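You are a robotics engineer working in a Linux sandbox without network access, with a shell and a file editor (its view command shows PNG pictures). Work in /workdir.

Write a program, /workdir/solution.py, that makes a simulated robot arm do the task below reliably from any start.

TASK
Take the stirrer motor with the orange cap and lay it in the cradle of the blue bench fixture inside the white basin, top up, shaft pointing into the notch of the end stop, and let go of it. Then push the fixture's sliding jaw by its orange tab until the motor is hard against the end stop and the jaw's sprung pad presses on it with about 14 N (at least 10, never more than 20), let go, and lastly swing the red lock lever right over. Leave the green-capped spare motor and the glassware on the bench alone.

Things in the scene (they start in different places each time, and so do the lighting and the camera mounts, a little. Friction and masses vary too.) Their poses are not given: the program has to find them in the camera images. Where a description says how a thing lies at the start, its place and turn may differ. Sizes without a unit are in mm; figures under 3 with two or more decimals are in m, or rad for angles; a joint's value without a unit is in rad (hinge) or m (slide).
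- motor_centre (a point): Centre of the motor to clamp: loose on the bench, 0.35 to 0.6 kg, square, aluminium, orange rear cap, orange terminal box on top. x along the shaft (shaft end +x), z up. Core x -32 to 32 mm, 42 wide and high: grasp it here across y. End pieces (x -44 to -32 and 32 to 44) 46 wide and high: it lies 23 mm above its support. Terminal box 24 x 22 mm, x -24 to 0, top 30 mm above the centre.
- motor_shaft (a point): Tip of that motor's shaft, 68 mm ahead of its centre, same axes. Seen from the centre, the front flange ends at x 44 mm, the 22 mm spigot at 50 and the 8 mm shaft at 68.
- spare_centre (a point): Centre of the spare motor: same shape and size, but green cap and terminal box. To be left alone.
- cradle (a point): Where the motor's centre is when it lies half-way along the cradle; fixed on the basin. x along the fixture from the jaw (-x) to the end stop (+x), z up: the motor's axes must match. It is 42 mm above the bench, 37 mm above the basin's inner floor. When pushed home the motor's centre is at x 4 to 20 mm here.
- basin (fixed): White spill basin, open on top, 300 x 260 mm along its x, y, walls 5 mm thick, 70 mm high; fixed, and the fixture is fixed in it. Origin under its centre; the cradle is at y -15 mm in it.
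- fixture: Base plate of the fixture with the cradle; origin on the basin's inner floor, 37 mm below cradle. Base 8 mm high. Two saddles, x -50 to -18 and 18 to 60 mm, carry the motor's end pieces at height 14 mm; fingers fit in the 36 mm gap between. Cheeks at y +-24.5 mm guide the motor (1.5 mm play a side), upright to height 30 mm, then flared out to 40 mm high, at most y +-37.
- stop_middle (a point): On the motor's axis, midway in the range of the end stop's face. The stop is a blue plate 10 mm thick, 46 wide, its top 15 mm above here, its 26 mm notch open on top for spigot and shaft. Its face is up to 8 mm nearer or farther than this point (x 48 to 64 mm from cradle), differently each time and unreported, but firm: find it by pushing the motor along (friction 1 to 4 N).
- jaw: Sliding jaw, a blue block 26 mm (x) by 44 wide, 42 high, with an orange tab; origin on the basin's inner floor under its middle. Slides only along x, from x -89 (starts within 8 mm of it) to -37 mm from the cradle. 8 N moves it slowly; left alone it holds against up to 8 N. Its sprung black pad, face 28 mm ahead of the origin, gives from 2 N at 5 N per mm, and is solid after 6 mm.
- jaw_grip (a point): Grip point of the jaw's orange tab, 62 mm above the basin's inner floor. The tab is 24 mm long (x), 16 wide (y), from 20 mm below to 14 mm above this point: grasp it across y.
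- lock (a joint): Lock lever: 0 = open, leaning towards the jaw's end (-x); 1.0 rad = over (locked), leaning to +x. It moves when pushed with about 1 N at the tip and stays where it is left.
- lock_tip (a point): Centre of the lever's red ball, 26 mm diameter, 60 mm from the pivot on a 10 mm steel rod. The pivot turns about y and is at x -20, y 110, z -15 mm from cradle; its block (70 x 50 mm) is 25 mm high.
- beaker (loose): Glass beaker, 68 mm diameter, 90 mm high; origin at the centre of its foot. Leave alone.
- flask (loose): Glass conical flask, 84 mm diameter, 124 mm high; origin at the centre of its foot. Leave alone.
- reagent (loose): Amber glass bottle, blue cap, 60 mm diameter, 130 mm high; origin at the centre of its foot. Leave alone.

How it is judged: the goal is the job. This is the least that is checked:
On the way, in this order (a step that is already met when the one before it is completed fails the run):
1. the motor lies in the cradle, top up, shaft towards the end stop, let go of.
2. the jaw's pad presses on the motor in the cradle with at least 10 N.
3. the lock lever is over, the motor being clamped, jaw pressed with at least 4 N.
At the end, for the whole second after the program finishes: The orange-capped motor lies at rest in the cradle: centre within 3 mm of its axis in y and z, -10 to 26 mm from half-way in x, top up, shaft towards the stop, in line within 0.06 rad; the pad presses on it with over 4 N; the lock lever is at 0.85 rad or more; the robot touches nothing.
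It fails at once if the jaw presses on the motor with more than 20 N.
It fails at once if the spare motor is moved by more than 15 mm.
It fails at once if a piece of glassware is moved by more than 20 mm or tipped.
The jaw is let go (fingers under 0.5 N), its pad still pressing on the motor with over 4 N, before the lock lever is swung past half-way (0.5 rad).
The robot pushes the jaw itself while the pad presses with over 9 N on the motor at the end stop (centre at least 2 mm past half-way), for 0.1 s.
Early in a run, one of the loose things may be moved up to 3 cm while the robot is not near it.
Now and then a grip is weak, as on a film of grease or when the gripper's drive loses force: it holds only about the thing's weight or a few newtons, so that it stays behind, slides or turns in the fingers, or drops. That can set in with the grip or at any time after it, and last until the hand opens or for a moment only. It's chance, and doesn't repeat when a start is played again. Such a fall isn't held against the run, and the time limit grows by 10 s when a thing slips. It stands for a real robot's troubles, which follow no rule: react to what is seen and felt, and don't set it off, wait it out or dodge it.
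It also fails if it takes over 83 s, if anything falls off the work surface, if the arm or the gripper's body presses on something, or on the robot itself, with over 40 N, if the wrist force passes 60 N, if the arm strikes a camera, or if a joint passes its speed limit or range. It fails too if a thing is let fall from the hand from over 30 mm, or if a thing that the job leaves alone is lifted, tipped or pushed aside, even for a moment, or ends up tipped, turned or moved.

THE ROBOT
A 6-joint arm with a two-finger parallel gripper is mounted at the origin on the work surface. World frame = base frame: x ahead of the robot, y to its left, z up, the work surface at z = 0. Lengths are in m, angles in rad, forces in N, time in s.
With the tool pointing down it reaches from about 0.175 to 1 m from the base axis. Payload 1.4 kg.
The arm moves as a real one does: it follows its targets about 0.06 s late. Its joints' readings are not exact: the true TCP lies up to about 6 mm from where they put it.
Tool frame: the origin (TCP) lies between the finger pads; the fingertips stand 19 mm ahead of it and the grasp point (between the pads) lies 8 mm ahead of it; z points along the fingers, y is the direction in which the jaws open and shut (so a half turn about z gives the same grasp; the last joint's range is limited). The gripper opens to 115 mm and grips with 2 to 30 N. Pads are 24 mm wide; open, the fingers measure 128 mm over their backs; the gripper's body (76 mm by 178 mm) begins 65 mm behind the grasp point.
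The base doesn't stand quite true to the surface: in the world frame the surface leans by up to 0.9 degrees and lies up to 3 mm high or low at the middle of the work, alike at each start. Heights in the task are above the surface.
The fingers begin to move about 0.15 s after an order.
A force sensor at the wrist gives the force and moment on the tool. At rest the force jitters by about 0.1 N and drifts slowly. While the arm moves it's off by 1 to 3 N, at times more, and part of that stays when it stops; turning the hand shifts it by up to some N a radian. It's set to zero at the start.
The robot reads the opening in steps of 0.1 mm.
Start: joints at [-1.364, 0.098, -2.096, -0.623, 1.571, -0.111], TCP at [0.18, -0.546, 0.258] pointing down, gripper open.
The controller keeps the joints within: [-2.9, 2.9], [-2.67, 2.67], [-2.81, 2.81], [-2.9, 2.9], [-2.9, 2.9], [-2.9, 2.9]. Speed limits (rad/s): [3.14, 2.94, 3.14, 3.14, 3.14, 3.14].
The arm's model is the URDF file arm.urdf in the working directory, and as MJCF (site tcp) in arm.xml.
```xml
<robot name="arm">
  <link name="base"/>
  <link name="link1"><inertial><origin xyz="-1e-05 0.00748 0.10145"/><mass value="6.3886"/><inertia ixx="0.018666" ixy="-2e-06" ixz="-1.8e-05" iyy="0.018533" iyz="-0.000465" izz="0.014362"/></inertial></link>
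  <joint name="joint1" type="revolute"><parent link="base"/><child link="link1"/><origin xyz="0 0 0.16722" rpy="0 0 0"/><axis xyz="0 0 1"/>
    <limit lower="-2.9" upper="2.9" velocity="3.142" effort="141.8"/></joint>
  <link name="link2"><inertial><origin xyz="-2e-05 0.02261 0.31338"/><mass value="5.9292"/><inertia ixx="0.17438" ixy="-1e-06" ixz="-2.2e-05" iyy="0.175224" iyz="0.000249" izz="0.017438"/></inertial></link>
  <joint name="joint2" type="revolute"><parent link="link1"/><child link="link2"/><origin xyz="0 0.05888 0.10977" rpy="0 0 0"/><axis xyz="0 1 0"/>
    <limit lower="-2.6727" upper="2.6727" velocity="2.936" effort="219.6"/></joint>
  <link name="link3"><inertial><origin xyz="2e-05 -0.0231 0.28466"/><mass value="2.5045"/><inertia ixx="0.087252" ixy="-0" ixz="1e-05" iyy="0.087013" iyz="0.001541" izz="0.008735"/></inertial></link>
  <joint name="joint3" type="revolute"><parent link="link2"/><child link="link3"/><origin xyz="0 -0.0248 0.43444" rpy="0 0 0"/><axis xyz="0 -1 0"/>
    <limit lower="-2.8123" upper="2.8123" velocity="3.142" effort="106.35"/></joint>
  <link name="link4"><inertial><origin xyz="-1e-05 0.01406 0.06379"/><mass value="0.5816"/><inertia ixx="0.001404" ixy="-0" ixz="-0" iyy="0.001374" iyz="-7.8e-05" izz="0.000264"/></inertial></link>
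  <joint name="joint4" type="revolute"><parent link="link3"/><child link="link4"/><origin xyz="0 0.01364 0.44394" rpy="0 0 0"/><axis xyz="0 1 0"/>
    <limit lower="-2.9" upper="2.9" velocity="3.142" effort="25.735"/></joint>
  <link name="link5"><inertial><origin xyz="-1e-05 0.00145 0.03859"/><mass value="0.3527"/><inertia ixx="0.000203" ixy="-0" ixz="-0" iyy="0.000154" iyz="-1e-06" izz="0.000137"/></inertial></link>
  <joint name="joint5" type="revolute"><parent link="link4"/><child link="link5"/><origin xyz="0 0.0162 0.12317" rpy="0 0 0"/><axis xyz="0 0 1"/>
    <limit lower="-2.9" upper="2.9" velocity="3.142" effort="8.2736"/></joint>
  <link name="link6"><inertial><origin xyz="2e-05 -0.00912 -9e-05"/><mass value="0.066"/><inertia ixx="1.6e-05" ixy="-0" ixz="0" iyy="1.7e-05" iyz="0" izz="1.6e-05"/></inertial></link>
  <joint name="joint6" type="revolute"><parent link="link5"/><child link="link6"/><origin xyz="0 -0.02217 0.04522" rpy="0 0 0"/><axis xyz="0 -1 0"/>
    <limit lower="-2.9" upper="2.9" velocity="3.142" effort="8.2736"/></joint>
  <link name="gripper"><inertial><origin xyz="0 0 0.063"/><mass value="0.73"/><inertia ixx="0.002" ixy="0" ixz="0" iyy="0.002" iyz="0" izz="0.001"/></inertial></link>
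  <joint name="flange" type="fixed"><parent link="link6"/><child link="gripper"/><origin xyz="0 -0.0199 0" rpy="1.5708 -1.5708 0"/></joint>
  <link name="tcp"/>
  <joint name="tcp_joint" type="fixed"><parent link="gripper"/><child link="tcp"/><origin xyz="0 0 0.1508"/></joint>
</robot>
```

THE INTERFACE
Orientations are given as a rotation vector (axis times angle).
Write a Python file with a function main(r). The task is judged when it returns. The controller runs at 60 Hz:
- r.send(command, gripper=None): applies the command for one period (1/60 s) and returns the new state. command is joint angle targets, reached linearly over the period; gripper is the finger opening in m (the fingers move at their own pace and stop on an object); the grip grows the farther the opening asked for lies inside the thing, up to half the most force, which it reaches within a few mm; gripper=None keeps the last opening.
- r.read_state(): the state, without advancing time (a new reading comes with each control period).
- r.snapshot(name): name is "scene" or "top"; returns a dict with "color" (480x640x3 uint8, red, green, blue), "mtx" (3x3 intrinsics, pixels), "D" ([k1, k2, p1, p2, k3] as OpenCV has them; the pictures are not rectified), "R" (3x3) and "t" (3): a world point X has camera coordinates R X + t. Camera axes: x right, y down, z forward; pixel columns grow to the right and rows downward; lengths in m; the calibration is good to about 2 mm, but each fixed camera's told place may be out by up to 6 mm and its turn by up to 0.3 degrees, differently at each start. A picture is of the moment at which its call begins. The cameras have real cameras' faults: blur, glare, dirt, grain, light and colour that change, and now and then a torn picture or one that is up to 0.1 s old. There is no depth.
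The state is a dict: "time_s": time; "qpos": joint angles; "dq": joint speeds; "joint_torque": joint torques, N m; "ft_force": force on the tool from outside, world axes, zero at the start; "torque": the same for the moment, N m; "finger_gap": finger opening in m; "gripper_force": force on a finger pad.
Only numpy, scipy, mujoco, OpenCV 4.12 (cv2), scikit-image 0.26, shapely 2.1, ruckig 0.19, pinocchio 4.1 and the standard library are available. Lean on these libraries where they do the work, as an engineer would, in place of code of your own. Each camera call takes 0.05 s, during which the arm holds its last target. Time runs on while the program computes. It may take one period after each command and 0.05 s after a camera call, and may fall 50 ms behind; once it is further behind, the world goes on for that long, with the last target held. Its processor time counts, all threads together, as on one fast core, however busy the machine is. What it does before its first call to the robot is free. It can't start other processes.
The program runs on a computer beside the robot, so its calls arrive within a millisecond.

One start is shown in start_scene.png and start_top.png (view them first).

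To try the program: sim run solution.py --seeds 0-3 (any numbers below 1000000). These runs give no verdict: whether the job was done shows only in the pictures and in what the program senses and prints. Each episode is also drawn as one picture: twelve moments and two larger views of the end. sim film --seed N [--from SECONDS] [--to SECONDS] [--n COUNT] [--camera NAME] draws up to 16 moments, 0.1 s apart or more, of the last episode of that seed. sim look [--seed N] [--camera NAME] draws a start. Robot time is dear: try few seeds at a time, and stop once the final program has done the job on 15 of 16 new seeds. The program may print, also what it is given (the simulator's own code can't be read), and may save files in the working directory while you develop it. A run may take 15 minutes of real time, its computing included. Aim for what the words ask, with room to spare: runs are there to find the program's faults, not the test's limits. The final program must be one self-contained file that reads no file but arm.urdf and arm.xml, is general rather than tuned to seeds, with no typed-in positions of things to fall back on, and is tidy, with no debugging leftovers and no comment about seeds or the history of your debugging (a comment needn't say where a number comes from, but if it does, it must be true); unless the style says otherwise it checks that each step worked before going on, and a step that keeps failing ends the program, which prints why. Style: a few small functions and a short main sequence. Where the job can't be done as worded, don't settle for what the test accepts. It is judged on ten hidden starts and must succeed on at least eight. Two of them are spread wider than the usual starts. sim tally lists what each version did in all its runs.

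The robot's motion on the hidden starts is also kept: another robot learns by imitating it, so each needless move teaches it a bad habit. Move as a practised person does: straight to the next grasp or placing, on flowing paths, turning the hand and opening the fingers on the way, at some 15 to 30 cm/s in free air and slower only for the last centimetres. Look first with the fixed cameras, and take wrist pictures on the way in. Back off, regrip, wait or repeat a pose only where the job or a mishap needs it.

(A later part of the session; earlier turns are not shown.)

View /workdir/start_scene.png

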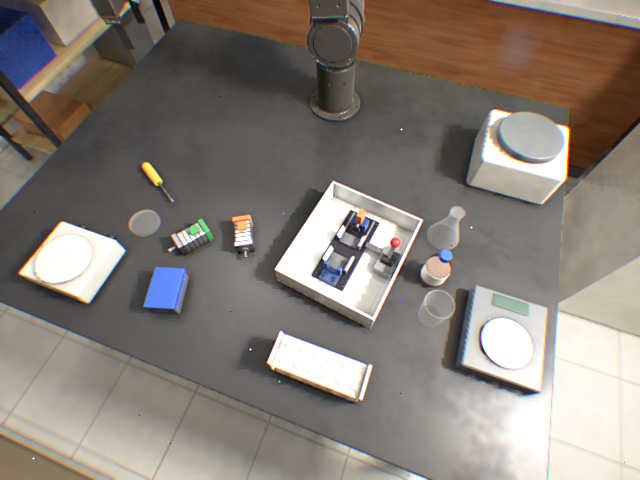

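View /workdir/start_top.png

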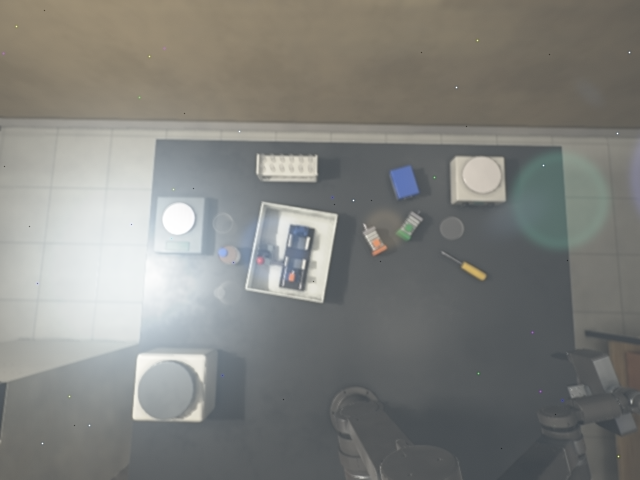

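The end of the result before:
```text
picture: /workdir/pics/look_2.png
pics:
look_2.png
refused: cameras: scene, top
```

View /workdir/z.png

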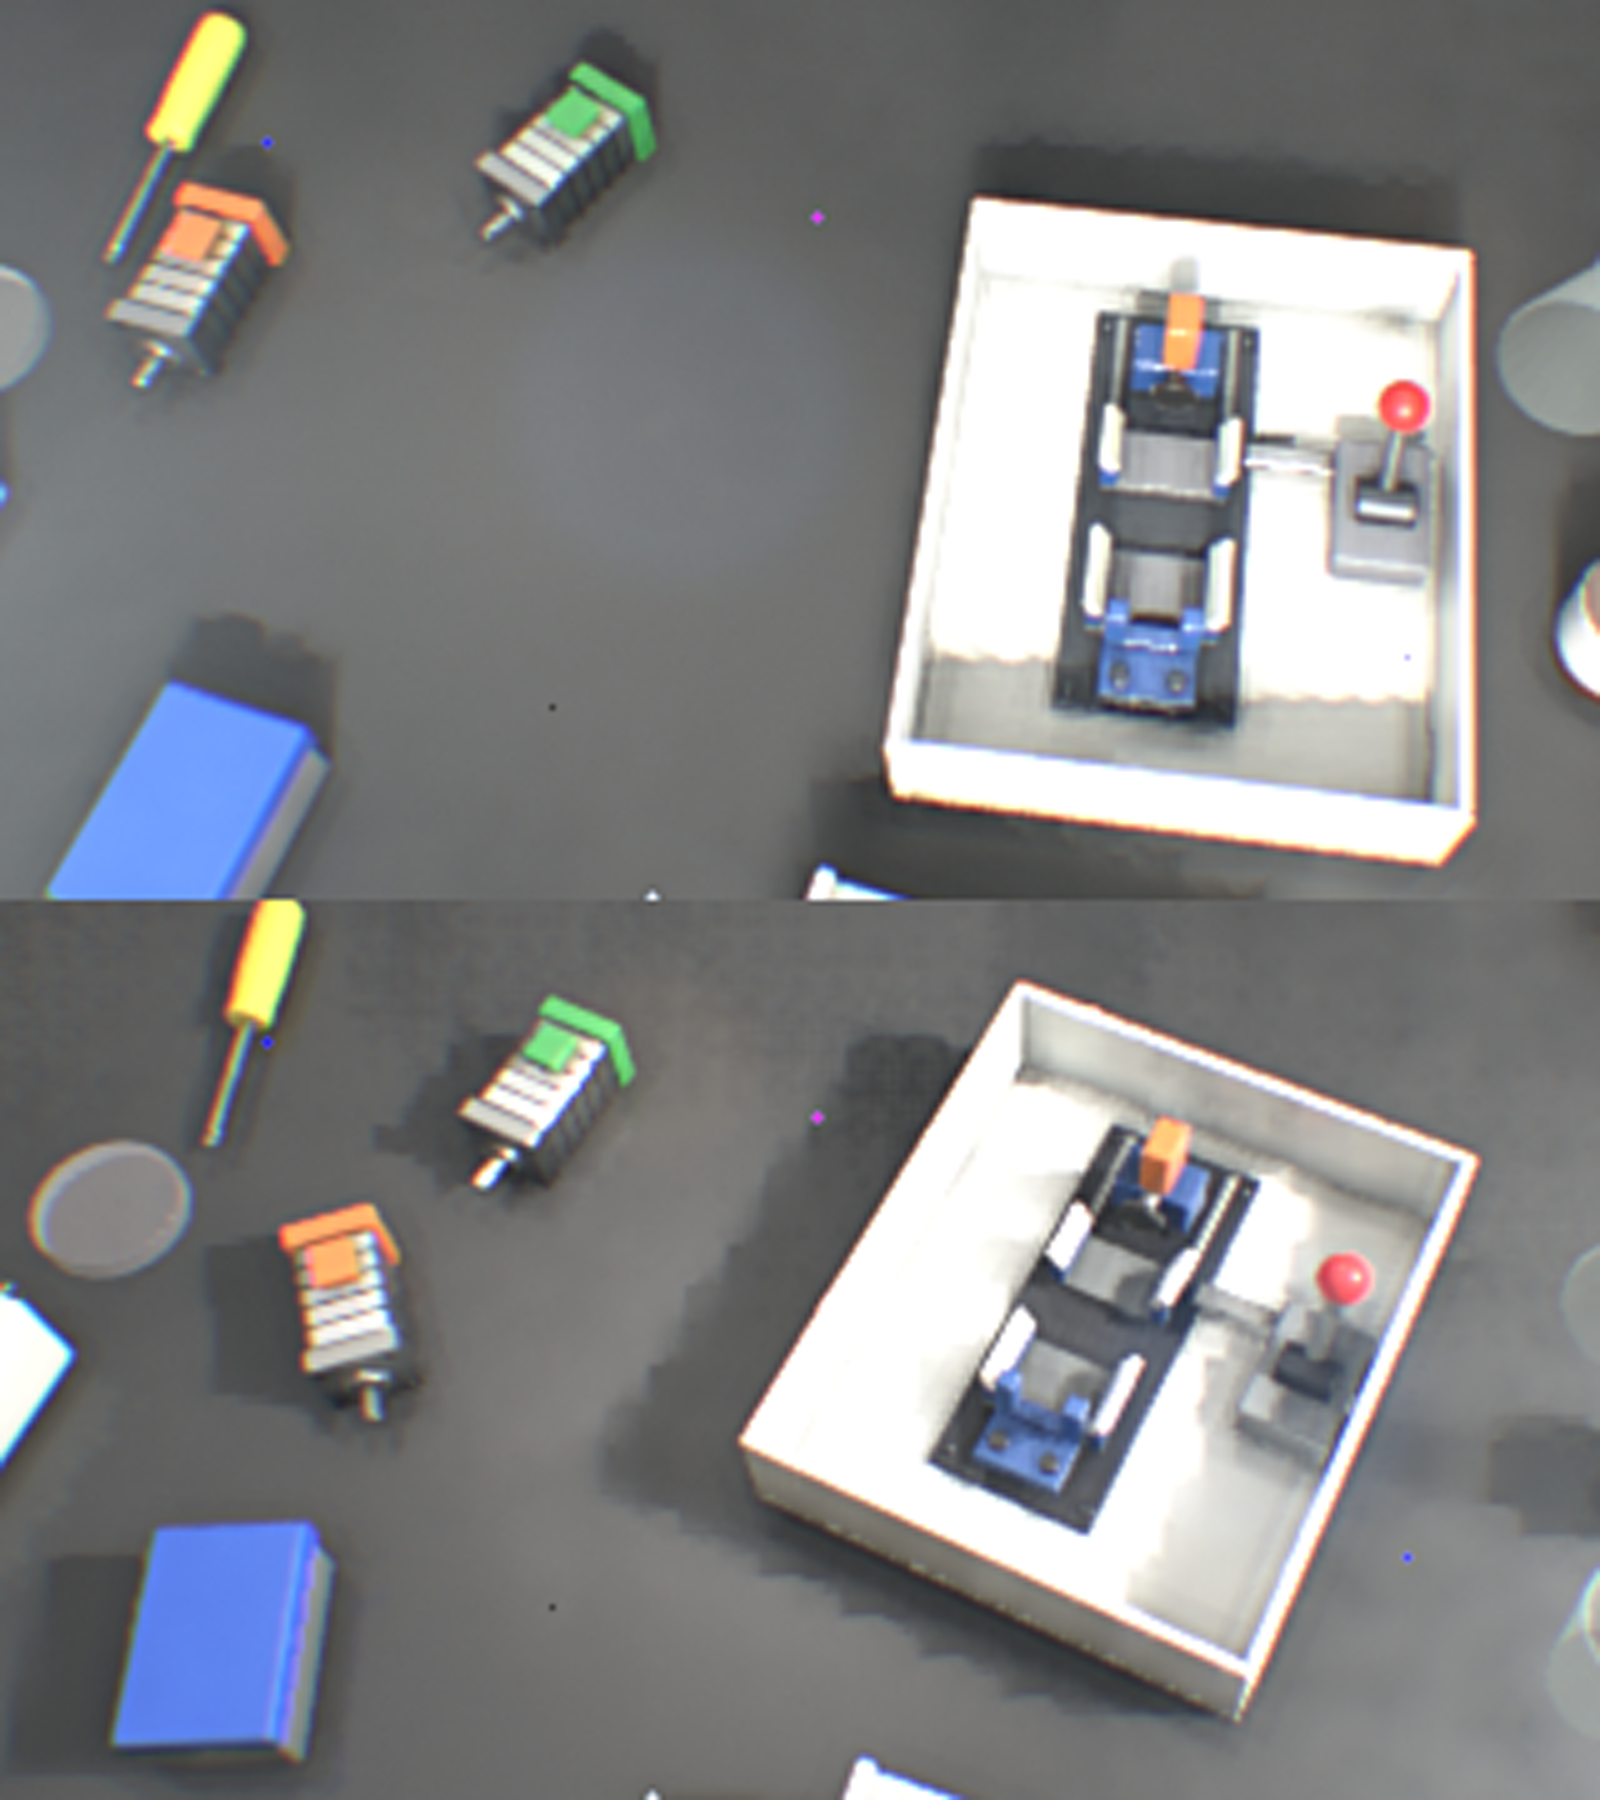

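```bash
cd /workdir; cat > v0.py <<'E'
import numpy as np, cv2, itertools
from scipy.optimize import least_squares
from scipy.ndimage import map_coordinates
def rotz(a):
    c,s=np.cos(a),np.sin(a); return np.array([[c,-s,0],[s,c,0],[0,0,1]])
def place(pose,pts): return np.asarray(pts)@rotz(pose[3]).T+pose[:3]
class View:
    def __init__(s,shots):
        c=shots[0]; s.K,s.D,s.R,s.t=c['mtx'],c['D'],c['R'],c['t']; s.eye=-s.R.T@s.t
        s.rgb=np.median([x['color'] for x in shots],0).astype('f4')
        r,g,b=cv2.split(s.rgb); s.grey=(r+g+b)/3
        s.orange=np.clip(np.minimum(r-g,2*(g-b)),0,None); s.red=np.clip(r-g-2*np.abs(g-b),0,None); s.green=np.clip(g-np.maximum(r,b),0,None)
    def px(s,X):
        Y=np.asarray(X)@s.R.T+s.t; return (Y@s.K.T)[...,:2]/Y[...,2:]
    def ground(s,uv,z):
        d=s.R.T@np.linalg.solve(s.K,[*uv,1]); return s.eye+d*(z-s.eye[2])/d[2]
    def blobs(s,im,z,thr):
        im=cv2.GaussianBlur(im,(0,0),1.2)
        n,l,st,c=cv2.connectedComponentsWithStats((im>thr).astype('u1'))
        return [(s.ground(c[i],z),st[i,4],im[l==i].max()) for i in range(1,n) if 8<st[i,4]<800]
if __name__=='__main__':
    import pickle
    for i in range(12):
        d=pickle.load(open(f'data/s{i}.pkl','rb'))
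        for n in('scene','top'):
            v=View(d[n][:3])
            for nm,im,z in(('red',v.red,.08),('or',v.orange,.05),('gr',v.green,.05)):
                print(i,n,nm,[(p[:2].round(3).tolist(),int(a),int(m)) for p,a,m in v.blobs(im,z,22) if .2<p[0]<.85 and abs(p[1])<.55])
E
python v0.py
```

```text
0 scene red [([0.573, -0.168], 15, 43), ([0.59, -0.152], 15, 32), ([0.76, -0.495], 58, 36), ([0.509, 0.313], 107, 122), ([0.838, -0.494], 37, 36)]
0 scene or [([0.503, -0.331], 64, 40), ([0.566, -0.156], 257, 73), ([0.444, 0.207], 111, 69), ([0.749, -0.521], 61, 39), ([0.798, -0.52], 15, 29), ([0.518, 0.491], 17, 34)]
0 scene gr [([0.419, -0.109], 205, 86), ([0.521, -0.288], 9, 23)]
0 top red [([0.521, 0.315], 68, 81)]
0 top or [([0.572, -0.154], 192, 72), ([0.469, 0.213], 15, 34)]
0 top gr [([0.428, -0.111], 143, 51)]
1 scene red [([0.502, -0.333], 48, 32), ([0.58, -0.286], 32, 45), ([0.584, -0.234], 20, 35), ([0.822, -0.484], 174, 47), ([0.504, 0.342], 114, 135), ([0.603, 0.488], 14, 26), ([0.705, 0.407], 10, 24)]
1 scene or [([0.566, -0.281], 277, 81), ([0.47, 0.376], 54, 28), ([0.476, 0.227], 116, 66), ([0.565, 0.393], 11, 24), ([0.56, 0.478], 345, 44)]
1 scene gr [([0.486, -0.327], 57, 31), ([0.434, -0.117], 231, 82)]
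1 top red [([0.496, 0.351], 63, 79)]
1 top or [([0.554, -0.279], 163, 63), ([0.481, 0.238], 28, 48)]
1 top gr [([0.421, -0.116], 115, 42)]
2 scene red [([0.46, -0.395], 45, 33), ([0.543, -0.245], 14, 36), ([0.572, -0.257], 23, 34), ([0.583, -0.2], 14, 36), ([0.814, -0.481], 193, 57), ([0.549, 0.288], 110, 128), ([0.573, 0.484], 47, 33)]
2 scene or [([0.445, -0.414], 72, 47), ([0.549, -0.232], 139, 90), ([0.553, -0.266], 92, 78), ([0.546, 0.047], 174, 26), ([0.487, 0.182], 106, 80), ([0.651, 0.134], 10, 25), ([0.549, 0.466], 345, 52), ([0.715, 0.092], 116, 31), ([0.747, 0.184], 353, 33), ([0.747, 0.295], 20, 25), ([0.778, 0.248], 131, 25), ([0.803, 0.362], 10, 25), ([0.825, 0.362], 9, 25)]
2 scene gr [([0.435, -0.393], 9, 22), ([0.447, -0.15], 202, 82)]
2 top red [([0.556, 0.287], 54, 67)]
2 top or [([0.547, -0.257], 210, 61), ([0.504, 0.181], 44, 62)]
2 top gr [([0.444, -0.162], 118, 42)]
3 scene red [([0.501, -0.32], 48, 31), ([0.497, 0.122], 104, 134), ([0.61, -0.17], 13, 42), ([0.817, -0.491], 167, 51), ([0.632, -0.158], 11, 32), ([0.574, 0.475], 35, 38)]
3 scene or [([0.492, -0.335], 107, 49), ([0.494, -0.203], 10, 26), ([0.457, 0.005], 115, 85), ([0.697, -0.024], 89, 29), ([0.546, 0.459], 322, 48), ([0.693, 0.077], 29, 25), ([0.691, 0.143], 14, 24), ([0.829, 0.359], 57, 28)]
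3 scene gr [([0.412, -0.17], 166, 100)]
3 top red [([0.499, 0.12], 77, 100)]
3 top or [([0.599, -0.166], 209, 80), ([0.466, -0.342], 146, 28), ([0.469, 0.003], 44, 70)]
3 top gr [([0.409, -0.173], 162, 61)]
4 scene red [([0.51, -0.368], 62, 40), ([0.589, -0.248], 34, 44), ([0.616, -0.258], 37, 41), ([0.617, -0.202], 18, 42), ([0.812, -0.492], 171, 58), ([0.555, 0.312], 113, 137), ([0.597, 0.494], 62, 43)]
4 scene or [([0.5, -0.387], 65, 42), ([0.59, -0.253], 276, 89), ([0.495, 0.205], 100, 62), ([0.772, -0.519], 87, 33), ([0.563, 0.502], 59, 53), ([0.718, 0.093], 31, 26), ([0.608, 0.489], 16, 28)]
4 scene gr [([0.506, -0.356], 16, 28), ([0.454, -0.166], 217, 95), ([0.819, -0.53], 13, 71)]
4 top red [([0.557, 0.311], 61, 86)]
4 top or [([0.58, -0.254], 226, 73), ([0.51, 0.208], 39, 63), ([0.473, -0.382], 67, 24)]
4 top gr [([0.448, -0.17], 120, 48)]
5 scene red [([0.459, -0.324], 27, 33), ([0.498, -0.325], 11, 35), ([0.516, -0.23], 19, 38), ([0.545, -0.232], 35, 39), ([0.541, -0.188], 42, 42), ([0.454, 0.027], 27, 37), ([0.474, 0.133], 108, 140), ([0.762, -0.496], 67, 38), ([0.81, -0.495], 12, 30), ([0.572, 0.485], 18, 32), ([0.606, 0.472], 18, 29)]
5 scene or [([0.457, -0.341], 101, 49), ([0.378, -0.099], 11, 27), ([0.423, -0.102], 9, 26), ([0.519, -0.226], 272, 97), ([0.467, -0.106], 15, 31), ([0.423, 0.02], 116, 101), ([0.597, -0.255], 10, 28), ([0.847, -0.459], 354, 43), ([0.567, -0.115], 10, 27), ([0.596, -0.117], 10, 24), ([0.633, -0.119], 24, 31), ([0.541, 0.455], 15, 24), ([0.561, 0.472], 219, 48)]
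5 scene gr [([0.631, -0.176], 260, 93)]
5 top red [([0.475, 0.137], 52, 80), ([0.43, 0.03], 36, 31)]
5 top or [([0.525, -0.235], 33, 49), ([0.501, -0.219], 65, 42), ([0.432, 0.026], 20, 42)]
5 top gr [([0.638, -0.187], 30, 41), ([0.613, -0.17], 55, 35)]
6 scene red [([0.483, -0.357], 51, 38), ([0.576, -0.112], 11, 34), ([0.468, 0.299], 89, 116), ([0.677, -0.326], 12, 29), ([0.822, -0.492], 178, 49), ([0.559, 0.454], 17, 31)]
6 scene or [([0.444, -0.384], 16, 28), ([0.514, -0.357], 48, 34), ([0.418, 0.189], 95, 63), ([0.565, -0.099], 217, 65), ([0.74, -0.52], 15, 27), ([0.458, 0.293], 11, 31), ([0.769, -0.52], 17, 29), ([0.801, -0.519], 21, 30), ([0.554, 0.429], 393, 64), ([0.815, -0.367], 17, 25), ([0.841, -0.372], 9, 24)]
6 scene gr [([0.642, -0.225], 189, 83), ([0.834, -0.527], 12, 70)]
6 top red [([0.463, 0.297], 61, 79)]
6 top or [([0.558, -0.102], 165, 73), ([0.543, 0.425], 94, 37), ([0.448, -0.376], 60, 24), ([0.424, 0.19], 42, 62)]
6 top gr [([0.79, -0.279], 9, 32), ([0.635, -0.226], 119, 42)]
7 scene red [([0.493, -0.337], 33, 30), ([0.805, -0.489], 147, 43), ([0.647, -0.22], 16, 47), ([0.656, -0.199], 22, 41), ([0.497, 0.285], 117, 117)]
7 scene or [([0.479, -0.356], 70, 39), ([0.438, 0.176], 114, 67), ([0.629, -0.211], 255, 78), ([0.763, -0.516], 70, 32), ([0.677, -0.199], 12, 26), ([0.501, 0.497], 22, 31)]
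7 scene gr [([0.481, -0.329], 27, 26), ([0.47, -0.15], 225, 88), ([0.836, -0.533], 9, 61)]
7 top red [([0.499, 0.282], 73, 105)]
7 top or [([0.63, -0.214], 209, 80), ([0.454, 0.175], 50, 73)]
7 top gr [([0.471, -0.159], 179, 62)]
8 scene red [([0.482, -0.381], 58, 36), ([0.48, 0.253], 98, 141), ([0.822, -0.495], 178, 59), ([0.547, 0.496], 33, 41), ([0.587, 0.486], 21, 27)]
8 scene or [([0.496, -0.39], 17, 26), ([0.524, -0.058], 178, 65), ([0.459, 0.138], 57, 82), ([0.637, -0.216], 11, 26), ([0.843, -0.508], 159, 36), ([0.522, 0.499], 20, 47), ([0.578, 0.487], 21, 28)]
8 scene gr [([0.472, -0.371], 19, 25), ([0.579, -0.17], 250, 102)]
8 top red [([0.474, 0.254], 62, 69)]
8 top or [([0.515, -0.063], 128, 48), ([0.452, 0.138], 30, 47)]
8 top gr [([0.584, -0.187], 32, 34), ([0.559, -0.172], 61, 30)]
9 scene red [([0.469, -0.373], 63, 38), ([0.54, -0.259], 55, 44), ([0.562, -0.246], 25, 43), ([0.812, -0.485], 192, 55), ([0.542, 0.232], 116, 144), ([0.547, 0.494], 20, 29), ([0.579, 0.487], 14, 26)]
9 scene or [([0.458, -0.391], 97, 47), ([0.536, -0.258], 276, 84), ([0.846, -0.446], 408, 48), ([0.517, 0.115], 111, 105), ([0.537, 0.476], 254, 44)]
9 scene gr [([0.614, -0.142], 262, 103)]
9 top red [([0.553, 0.232], 73, 85)]
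9 top or [([0.536, -0.263], 206, 71), ([0.537, 0.117], 43, 51)]
9 top gr [([0.616, -0.149], 185, 74)]
10 scene red [([0.488, -0.355], 48, 32), ([0.596, -0.253], 38, 39), ([0.588, -0.207], 21, 40), ([0.813, -0.488], 165, 50), ([0.536, 0.235], 116, 141)]
10 scene or [([0.512, -0.371], 99, 34), ([0.574, -0.253], 262, 96), ([0.477, 0.126], 122, 72), ([0.59, 0.455], 310, 40)]
10 scene gr [([0.478, -0.347], 59, 35), ([0.479, -0.141], 210, 78)]
10 top red [([0.535, 0.23], 82, 92), ([0.479, 0.128], 14, 25)]
10 top or [([0.578, 0.447], 29, 24), ([0.566, -0.259], 189, 80), ([0.488, 0.123], 33, 61)]
10 top gr [([0.473, -0.15], 124, 51)]
11 scene red [([0.509, -0.381], 52, 36), ([0.415, -0.155], 54, 42), ([0.431, -0.115], 20, 33), ([0.404, 0.252], 16, 29), ([0.813, -0.493], 172, 58), ([0.44, 0.35], 115, 128), ([0.58, 0.363], 10, 26), ([0.588, 0.487], 60, 42)]
11 scene or [([0.523, -0.396], 89, 34), ([0.406, -0.154], 237, 89), ([0.37, 0.246], 103, 73), ([0.768, -0.52], 94, 37), ([0.563, 0.469], 409, 60)]
11 scene gr [([0.496, -0.375], 55, 33), ([0.644, -0.156], 264, 90)]
11 top red [([0.436, 0.355], 22, 37)]
11 top or [([0.4, -0.157], 171, 68), ([0.377, 0.253], 22, 43)]
11 top gr [([0.639, -0.158], 165, 60)]
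```

```bash
cd /workdir; cat > ca.py <<'E'
import pickle,numpy as np,cv2
from scipy.optimize import minimize_scalar
for i in range(12):
    d=pickle.load(open(f'data/s{i}.pkl','rb')); out=[]
    for n in('scene','top'):
        im=np.median([c['color'] for c in d[n][:3]],0).astype('f4')
        hp=lambda a:(cv2.GaussianBlur(a,(0,0),1)-cv2.GaussianBlur(a,(0,0),3))[20:-20,20:-20]
        g=hp(im[...,1].copy())
        for ch in(0,2):
            f=lambda s:-np.corrcoef(hp(cv2.warpAffine(im[...,ch].copy(),cv2.getRotationMatrix2D((319.5,239.5),0,s),(640,480),flags=cv2.INTER_CUBIC)).ravel(),g.ravel())[0,1]
            out.append(round(minimize_scalar(f,bounds=(.99,1.01),method='bounded').x,4))
        out.append(np.median(im[150:350,150:500].reshape(-1,3),0).tolist())
        out.append([round(float(np.abs(c['color']-im).mean()),1) for c in d[n]])
    print(i,*out)
E
python ca.py; python -c "
import mujoco,numpy as np
m=mujoco.MjModel.from_xml_path('arm.xml');d=mujoco.MjData(m);d.qpos[:]=[-1.364, 0.098, -2.096, -0.623, 1.571, -0.111];mujoco.mj_forward(m,d);print(d.site_xpos,d.site_xmat.reshape(3,3).round(3),d.xpos.round(3))"
```

View /workdir/pics/look_2.png

```text
0 0.9946 1.0058 [112.0, 113.0, 110.0] [8.3, 4.7, 8.2, 14.1] 1.0 1.0001 [94.0, 97.0, 95.0] [0.0, 1.4, 1.0, 2.2]
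1 0.9947 1.006 [109.0, 110.0, 110.0] [2.3, 0.5, 2.2, 3.9] 1.0 1.0002 [68.0, 72.0, 73.0] [0.0, 1.8, 3.2, 3.2]
2 0.9946 1.0059 [110.0, 107.0, 104.0] [1.5, 0.4, 1.8, 2.9] 1.0 1.0002 [64.0, 65.0, 59.0] [2.5, 1.9, 2.6, 4.3]
3 0.9946 1.0059 [109.0, 107.0, 105.0] [1.6, 0.4, 1.8, 3.1] 1.0 1.0002 [97.0, 98.0, 97.0] [0.7, 0.9, 0.8, 1.3]
4 0.9946 1.0059 [126.0, 124.0, 122.0] [4.0, 0.9, 3.9, 7.0] 1.0 1.0001 [76.0, 76.0, 70.0] [2.7, 0.8, 2.6, 4.8]
5 0.9947 1.0058 [107.0, 106.0, 105.0] [6.2, 6.1, 6.1, 10.5] 1.0 1.0001 [85.0, 92.0, 99.0] [2.1, 0.2, 0.2, 1.2]
6 0.9947 1.0058 [124.0, 123.0, 121.0] [4.9, 4.9, 4.9, 8.3] 1.0 1.0001 [77.0, 77.0, 75.0] [4.6, 4.0, 4.6, 7.8]
7 0.9946 1.0058 [116.0, 117.0, 117.0] [0.7, 0.3, 0.7, 1.2] 1.0 1.0001 [90.0, 91.0, 85.0] [1.2, 0.0, 4.2, 1.3]
8 0.9947 1.0058 [130.0, 130.0, 127.0] [0.3, 0.3, 0.3, 0.5] 1.0 1.0002 [49.0, 49.0, 47.0] [2.3, 0.7, 2.6, 4.2]
9 0.9946 1.0059 [109.0, 106.0, 102.0] [1.2, 1.2, 1.2, 2.1] 1.0001 1.0001 [132.0, 135.0, 131.0] [3.9, 4.5, 3.5, 7.2]
10 0.9946 1.0059 [107.0, 108.0, 106.0] [1.0, 1.0, 1.0, 1.7] 1.0 1.0002 [104.0, 104.0, 105.0] [0.7, 0.7, 7.5, 1.5]
11 0.9947 1.0059 [108.0, 107.0, 105.0] [0.3, 0.3, 0.3, 0.6] 1.0001 1.0002 [156.0, 165.0, 168.0] [12.3, 2.6, 12.4, 22.3]
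[[ 0.17990833 -0.54603687  0.25734025]] [[ 0.312 -0.95   0.   ]
 [-0.95  -0.312  0.   ]
 [-0.    -0.    -1.   ]] [[ 0.     0.     0.   ]
 [ 0.     0.     0.167]
 [ 0.058  0.012  0.277]
 [ 0.042 -0.035  0.709]
 [ 0.129 -0.385  0.45 ]
 [ 0.171 -0.502  0.45 ]
 [ 0.18  -0.546  0.428]
 [ 0.18  -0.546  0.408]]
```

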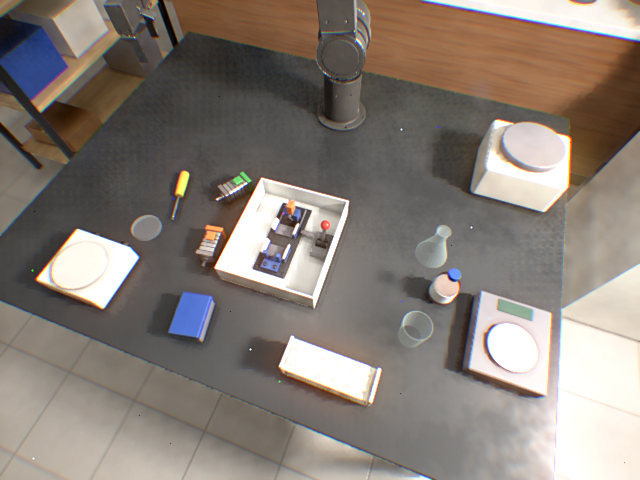

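```bash
cd /workdir; cat > v1.py <<'E'
import numpy as np, cv2, itertools, time, pickle
from scipy.optimize import least_squares
from scipy.special import expit
FRINGE={'scene':(0.9946,1,1.0059),'top':(1,1,1)}
def rotz(a):
    c,s=np.cos(a),np.sin(a); return np.array([[c,-s,0],[s,c,0],[0,0,1]])
def place(pose,pts): return np.asarray(pts)@rotz(pose[3]).T+pose[:3]
def box(x,y,z): return np.array(list(itertools.product(x,y,z)))/1000
class View:
    def __init__(s,shots,name):
        c=shots[0]; s.K,s.D,s.R,s.t=c['mtx'],c['D'],c['R'],c['t'].copy()
        im=np.median([x['color'] for x in shots],0).astype('f4')
        ch=[cv2.warpAffine(p,cv2.getRotationMatrix2D((319.5,239.5),0,k),(640,480)) for p,k in zip(cv2.split(im),FRINGE[name])]
        m=[np.median(p[150:350:4,150:500:4]) for p in ch]
        r,g,b=[p*np.float32(np.mean(m)/k) for p,k in zip(ch,m)]
        s.rgb=cv2.merge([r,g,b]); s.grey=g
        s.orange=np.minimum(r-g,2*(g-b)); s.red=r-g-2*np.abs(g-b); s.green=g-np.maximum(r,b); s.warm=r-b
    @property
    def eye(s): return -s.R.T@s.t
    def px(s,X):
        Y=np.asarray(X)@s.R.T+s.t; return (Y@s.K.T)[...,:2]/Y[...,2:]
    def ground(s,uv,z):
        d=s.R.T@np.linalg.solve(s.K,[*uv,1]); return s.eye+d*(z-s.eye[2])/d[2]
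    def blobs(s,im,z,thr):
        im=cv2.GaussianBlur(im,(0,0),1.2)
        n,l,st,c=cv2.connectedComponentsWithStats((im>thr).astype('u1'))
        return [(s.ground(c[i],z),st[i,4],im[l==i].max()) for i in range(1,n) if 8<st[i,4]<800]
def cover(uv,pix,blur):
    h=cv2.convexHull(uv.astype('f4'),returnPoints=False)[:,0]; p=uv[h]; e=np.roll(p,-1,0)-p
    n=np.c_[-e[:,1],e[:,0]]/np.linalg.norm(e,axis=1)[:,None]
    return expit(((n@pix.T-(n*p).sum(1)[:,None]).min(0))/blur)
def layers(v,parts,pose,pix,blur):
    free=np.ones(len(pix)); out=[]
    for p in parts:
        c=cover(v.px(place(pose,p)),pix,blur)*free; out.append(c); free=free-c
    return np.array(out+[free]).T
MOTOR=[box((-24,0),(-11,11),(21,30)),box((-44,-32),(-23,23),(23,23)),box((32,44),(-23,23),(23,23)),box((-32,32),(-21,21),(21,21)),box((50,68),(-4,4),(-3,3)),box((-32,44),(-21,21),(-21,21)),box((-44,-32),(-23,23),(-23,23))]
def fit(v,parts,pose,chan,blur=.5,pad=4,free=(0,1,3),scale=15,n=12):
    uv=v.px(place(pose,np.vstack(parts))); m=np.zeros((480,640),'u1')
    cv2.fillConvexPoly(m,cv2.convexHull(uv.round().astype('i4')),1); m=cv2.dilate(m,np.ones((2*pad+1,)*2,'u1'))
    y,x=np.nonzero(m); pix=np.c_[x,y].astype(float); obs=chan[y,x].reshape(len(x),-1)
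    free=list(free); sc=np.array([1e-3,1e-3,1e-3,.02])[free]
    def at(p):
        q=np.array(pose,float); q[free]+=p*sc; return q
    def res(p):
        A=layers(v,parts,at(p),pix,blur); c=np.linalg.solve(A.T@A+1e-3*np.eye(A.shape[1]),A.T@obs); return (A@c-obs).ravel()
    s=least_squares(res,np.zeros(len(free))+1e-9,loss='soft_l1',f_scale=scale,max_nfev=n,xtol=1e-3,ftol=1e-4,diff_step=None,x_scale=1) if 0 else least_squares(lambda p:res(p-3),np.full(len(free),3.),loss='soft_l1',f_scale=scale,max_nfev=n,ftol=1e-4,diff_step=.03)
    return at(s.x-3),1-(s.fun**2).sum()/((obs-obs.mean(0))**2).sum()
def find_motor(v,c):
    u=v.px(c).round().astype(int); y,x=np.mgrid[u[1]-20:u[1]+21,u[0]-20:u[0]+21].reshape(2,-1); pix=np.c_[x,y].astype(float); o=v.orange[y,x]
    best=None
    for a in np.arange(-np.pi,np.pi,.26):
        p=np.r_[c[:2]+.028*np.array([np.cos(a),np.sin(a)]),.023,a]
        A=layers(v,MOTOR,p,pix,.8); s=np.corrcoef(A[:,[0,1,6]].sum(1),np.clip(o,0,None))[0,1]
        if best is None or s>best[0]: best=s,p
    p=best[1]
    ch=np.dstack([v.warm,v.grey*.4])
    p,q=fit(v,MOTOR,p,ch,.8); p,q=fit(v,MOTOR,p,ch,.5)
    return p,q,best[0]
def edges(rect):
    (x0,x1),(y0,y1),z,sign=rect; P=[];N=[]
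    for t in np.linspace(.08,.92,20):
        x=x0+t*(x1-x0); y=y0+t*(y1-y0)
        P+=[(x0,y,z),(x1,y,z),(x,y0,z),(x,y1,z)]; N+=[(-1,0,0),(1,0,0),(0,-1,0),(0,1,0)]
    return np.array(P)/1000,np.array(N,float)*sign
def fit_basin(v,pose,free=(0,1,3)):
    P,N=edges(((-150,150),(-115,145),28,1)); free=list(free)
    g=cv2.GaussianBlur(v.grey,(0,0),.6); pose=np.array(pose,float)
    for reach in(8,4,2,2):
        Q=P.copy(); W=place(pose,P); facing=((v.eye-W)*(N@rotz(pose[3]).T)).sum(1)>0
        Q[facing,2]=-.042
        uv=v.px(place(pose,Q)); tg=v.px(place(pose,Q+.001*np.cross(N,[0,0,1])))-uv; n=np.c_[-tg[:,1],tg[:,0]]; n/=np.linalg.norm(n,axis=1)[:,None]
        n*=np.sign(((v.px(place(pose,Q+.001*N))-uv)*n).sum(1))[:,None]
        s=np.arange(-reach-.75,reach+.8,.125); S=(uv[:,None]+s[None,:,None]*n[:,None]).astype('f4')
        pr=cv2.remap(g,S[...,0],S[...,1],cv2.INTER_CUBIC); dr=pr[:,:-12]-pr[:,12:]; k=dr.argmax(1); w=np.clip(dr.max(1),0,40)/40
        tgt=uv+s[6:-6][k][:,None]*n
        def res(p):
            q=pose.copy(); q[free]=p[:-1]; return w*(((v.px(place(q,Q))-tgt)*n).sum(1)+p[-1])
        r=least_squares(res,np.r_[pose[free],0],loss='cauchy',f_scale=reach/8,x_scale='jac'); pose[free]=r.x[:-1]
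    return pose,r.x[-1],np.mean((np.abs(r.fun)<.6*w)&(w>.3))
def draw(v,parts,pose,c,R,k=6):
    u=v.px(c).round().astype(int); im=cv2.resize(cv2.getRectSubPix(np.clip(v.rgb,0,255).astype('u1'),(2*R+1,2*R+1),tuple(map(float,u))),None,fx=k,fy=k,interpolation=cv2.INTER_CUBIC)[...,::-1].copy()
    for p in parts:
        uv=(v.px(place(pose,p))-u+R+.5)*k-.5; cv2.polylines(im,[cv2.convexHull((uv*16).astype('i4'))],True,(0,255,0),1,cv2.LINE_AA,4)
    return im
def survey(d):
    out={}
    for n in('scene','top'):
        v=View(d[n][:3],n)
        inside=lambda L:[b for b in L if .2<b[0][0]<.85 and abs(b[0][1])<.5]
        ball=max(inside(v.blobs(v.red,.08,22)),key=lambda b:b[2])[0]
        org=inside(v.blobs(v.orange,.06,22))
        if n=='scene':
            tab=max([b for b in org if .09<np.linalg.norm(b[0]-ball)<.15],key=lambda b:b[2])[0]
            a=np.arctan2(*(ball-tab)[1::-1])-np.arctan2(110,36)
        p=np.r_[(ball-rotz(a)@[-.049,.11,0])[:2],.042,a]
        B,bias,q=fit_basin(v,p); a=B[3]
        Bz=fit_basin(v,B,(0,1,2,3))[0]
        c=max([b for b in inside(v.blobs(v.orange,.045,25)) if np.linalg.norm(b[0]-B[:3])>.13],key=lambda b:min(b[1],150)*b[2])[0]
        t=time.time();M=find_motor(v,c);t=time.time()-t
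        out[n]=v,B,M[0],(round(bias,2),round(q,2),round(M[1],2),round(M[2],2),round(t,3)),ball
    return out
if __name__=='__main__':
    np.set_printoptions(precision=1,suppress=True,linewidth=200); U=np.array([1e3,1e3,1e3,57.3]); rows=[];rb=[]
    for i in range(12):
        o=survey(pickle.load(open(f'data/s{i}.pkl','rb'))); s,t=o['scene'],o['top']
        print(i,s[1]*U,s[2]*U,'dB',(s[1]-t[1])*U,'dM',(s[2]-t[2])*U,np.array(s[3])*100,np.array(t[3])*100,'ball',*[rotz(-k[1][3])@(k[4]-k[1][:3])*1e3 for k in (s,t)])
        rows.append(np.hstack([draw(k[0],MOTOR,k[2],k[2][:3],25) for k in(s,t)]))
    cv2.imwrite('z.png',np.vstack([np.hstack(rows[k:k+3]) for k in range(0,12,3)]))
E
OMP_NUM_THREADS=1 python v1.py
```

View /workdir/z.png

```text
0 [536.  193.2  42.  -11.3] [ 587.1 -153.1   23.    16.1] dB [-11.8  -2.7   0.   -0.1] dM [-13.2  -5.2   0.    0.6] [51.  99.  92.  85.   6.7] [ 53.  100.   92.   98.    6.2] ball [-49.5 112.   38. ] [-48.9 112.   38. ]
1 [569.9 243.1  42.   10.3] [ 588.8 -289.8   23.     1.2] dB [ 5.8 -8.7  0.  -0. ] dM [ 5.2 -8.6  0.   0.5] [-12.  100.   93.   83.    9.5] [ 17.  100.   94.   97.    9.8] ball [-47.7 109.2  38. ] [-48.7 108.9  38. ]
2 [578.3 171.   42.   -9.5] [ 549.5 -229.7   23.    75.2] dB [-9.   3.5  0.  -0.2] dM [-22.5  51.    0.  115.5] [  1.  100.   51.   46.   12.2] [ 45.  100.   92.   91.    6.4] ball [-48.4 110.2  38. ] [-50.1 111.9  38. ]
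3 [548.9  12.5  42.    1.8] [ 626.9 -159.5   23.     8.7] dB [-1.2  2.8  0.  -0.3] dM [-1.5  3.7  0.  -1.1] [20.  95.  71.  67.   5.6] [ 77.  100.   91.   95.    5.1] ball [-47.6 111.7  38. ] [-47.5 112.5  38. ]
4 [584.4 194.1  42.   -9.6] [ 608.9 -274.    23.   -24.1] dB [-2.   0.4  0.   0.3] dM [ 0.7 -3.7  0.   1.2] [ 48.  100.   91.   80.    4.9] [ 12.  100.   93.   90.    5.1] ball [-48.2 111.1  38. ] [-49.4 110.8  38. ]
5 [512.9  17.4  42.   -4.9] [ 537.2 -245.9   23.   -23.9] dB [ 0.3 -5.   0.   0.2] dM [-0.  -6.8  0.   1. ] [ 33.  100.   90.   82.    7.5] [ 49.  100.   91.   94.    4.9] ball [-47.3 112.2  38. ] [-47.7 111.   38. ]
6 [510.9 187.4  42.   -2.8] [586.4 -91.3  23.   23.2] dB [4.2 2.5 0.  0.1] dM [ 3.9  1.4  0.  -0.4] [22.  95.  91.  89.   4.9] [32.  89.  93.  96.   5.2] ball [-47.9 110.2  38. ] [-49.4 110.3  38. ]
7 [532.3 169.4  42.   -6.5] [ 649.1 -198.6   23.    38.5] dB [-3.3  3.1  0.  -0.3] dM [-5.8  1.3  0.  -0.1] [ 26.  100.   93.   87.    4.6] [ 45.  100.   92.   97.    5.1] ball [-48.3 111.   38. ] [-49. 111.  38.]
8 [538.1 149.5  42.    6.4] [548.3 -62.6  23.    2.6] dB [ 4.5  0.6  0.  -0.2] dM [4.1 0.5 0.  0.5] [22.  94.  87.  58.   7.5] [ 56.  100.   94.   98.    7.9] ball [-46.4 109.3  38. ] [-47.9 111.1  38. ]
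9 [602.  127.8  42.    6.3] [ 550.6 -248.7   23.    38.3] dB [-12.7   1.    0.    0.1] dM [-10.1   1.3   0.    0.7] [26.  99.  90.  87.   9.8] [63.  98.  91.  95.   8.1] ball [-48.2 110.3  38. ] [-50.3 111.7  38. ]
10 [568.1 117.3  42.   -8.3] [ 597.3 -253.2   23.    16.6] dB [ 1.6  3.8  0.  -0.2] dM [ 1.3  1.5  0.  -0. ] [ 23.  100.   93.   82.    5.5] [ 53. 100.  89.  96.   5.] ball [-49.5 111.1  38. ] [-47.8 111.   38. ]
11 [466.8 231.8  42.  -10.8] [ 428.6 -162.8   23.     1.7] dB [ 3.3 -3.4  0.  -0.1] dM [ 1.9 -5.1  0.   0.9] [15.  96.  93.  81.   5.6] [ 66.  100.   93.   97.    5.3] ball [-47.7 111.1  38. ] [-49.2 111.9  38. ]
```

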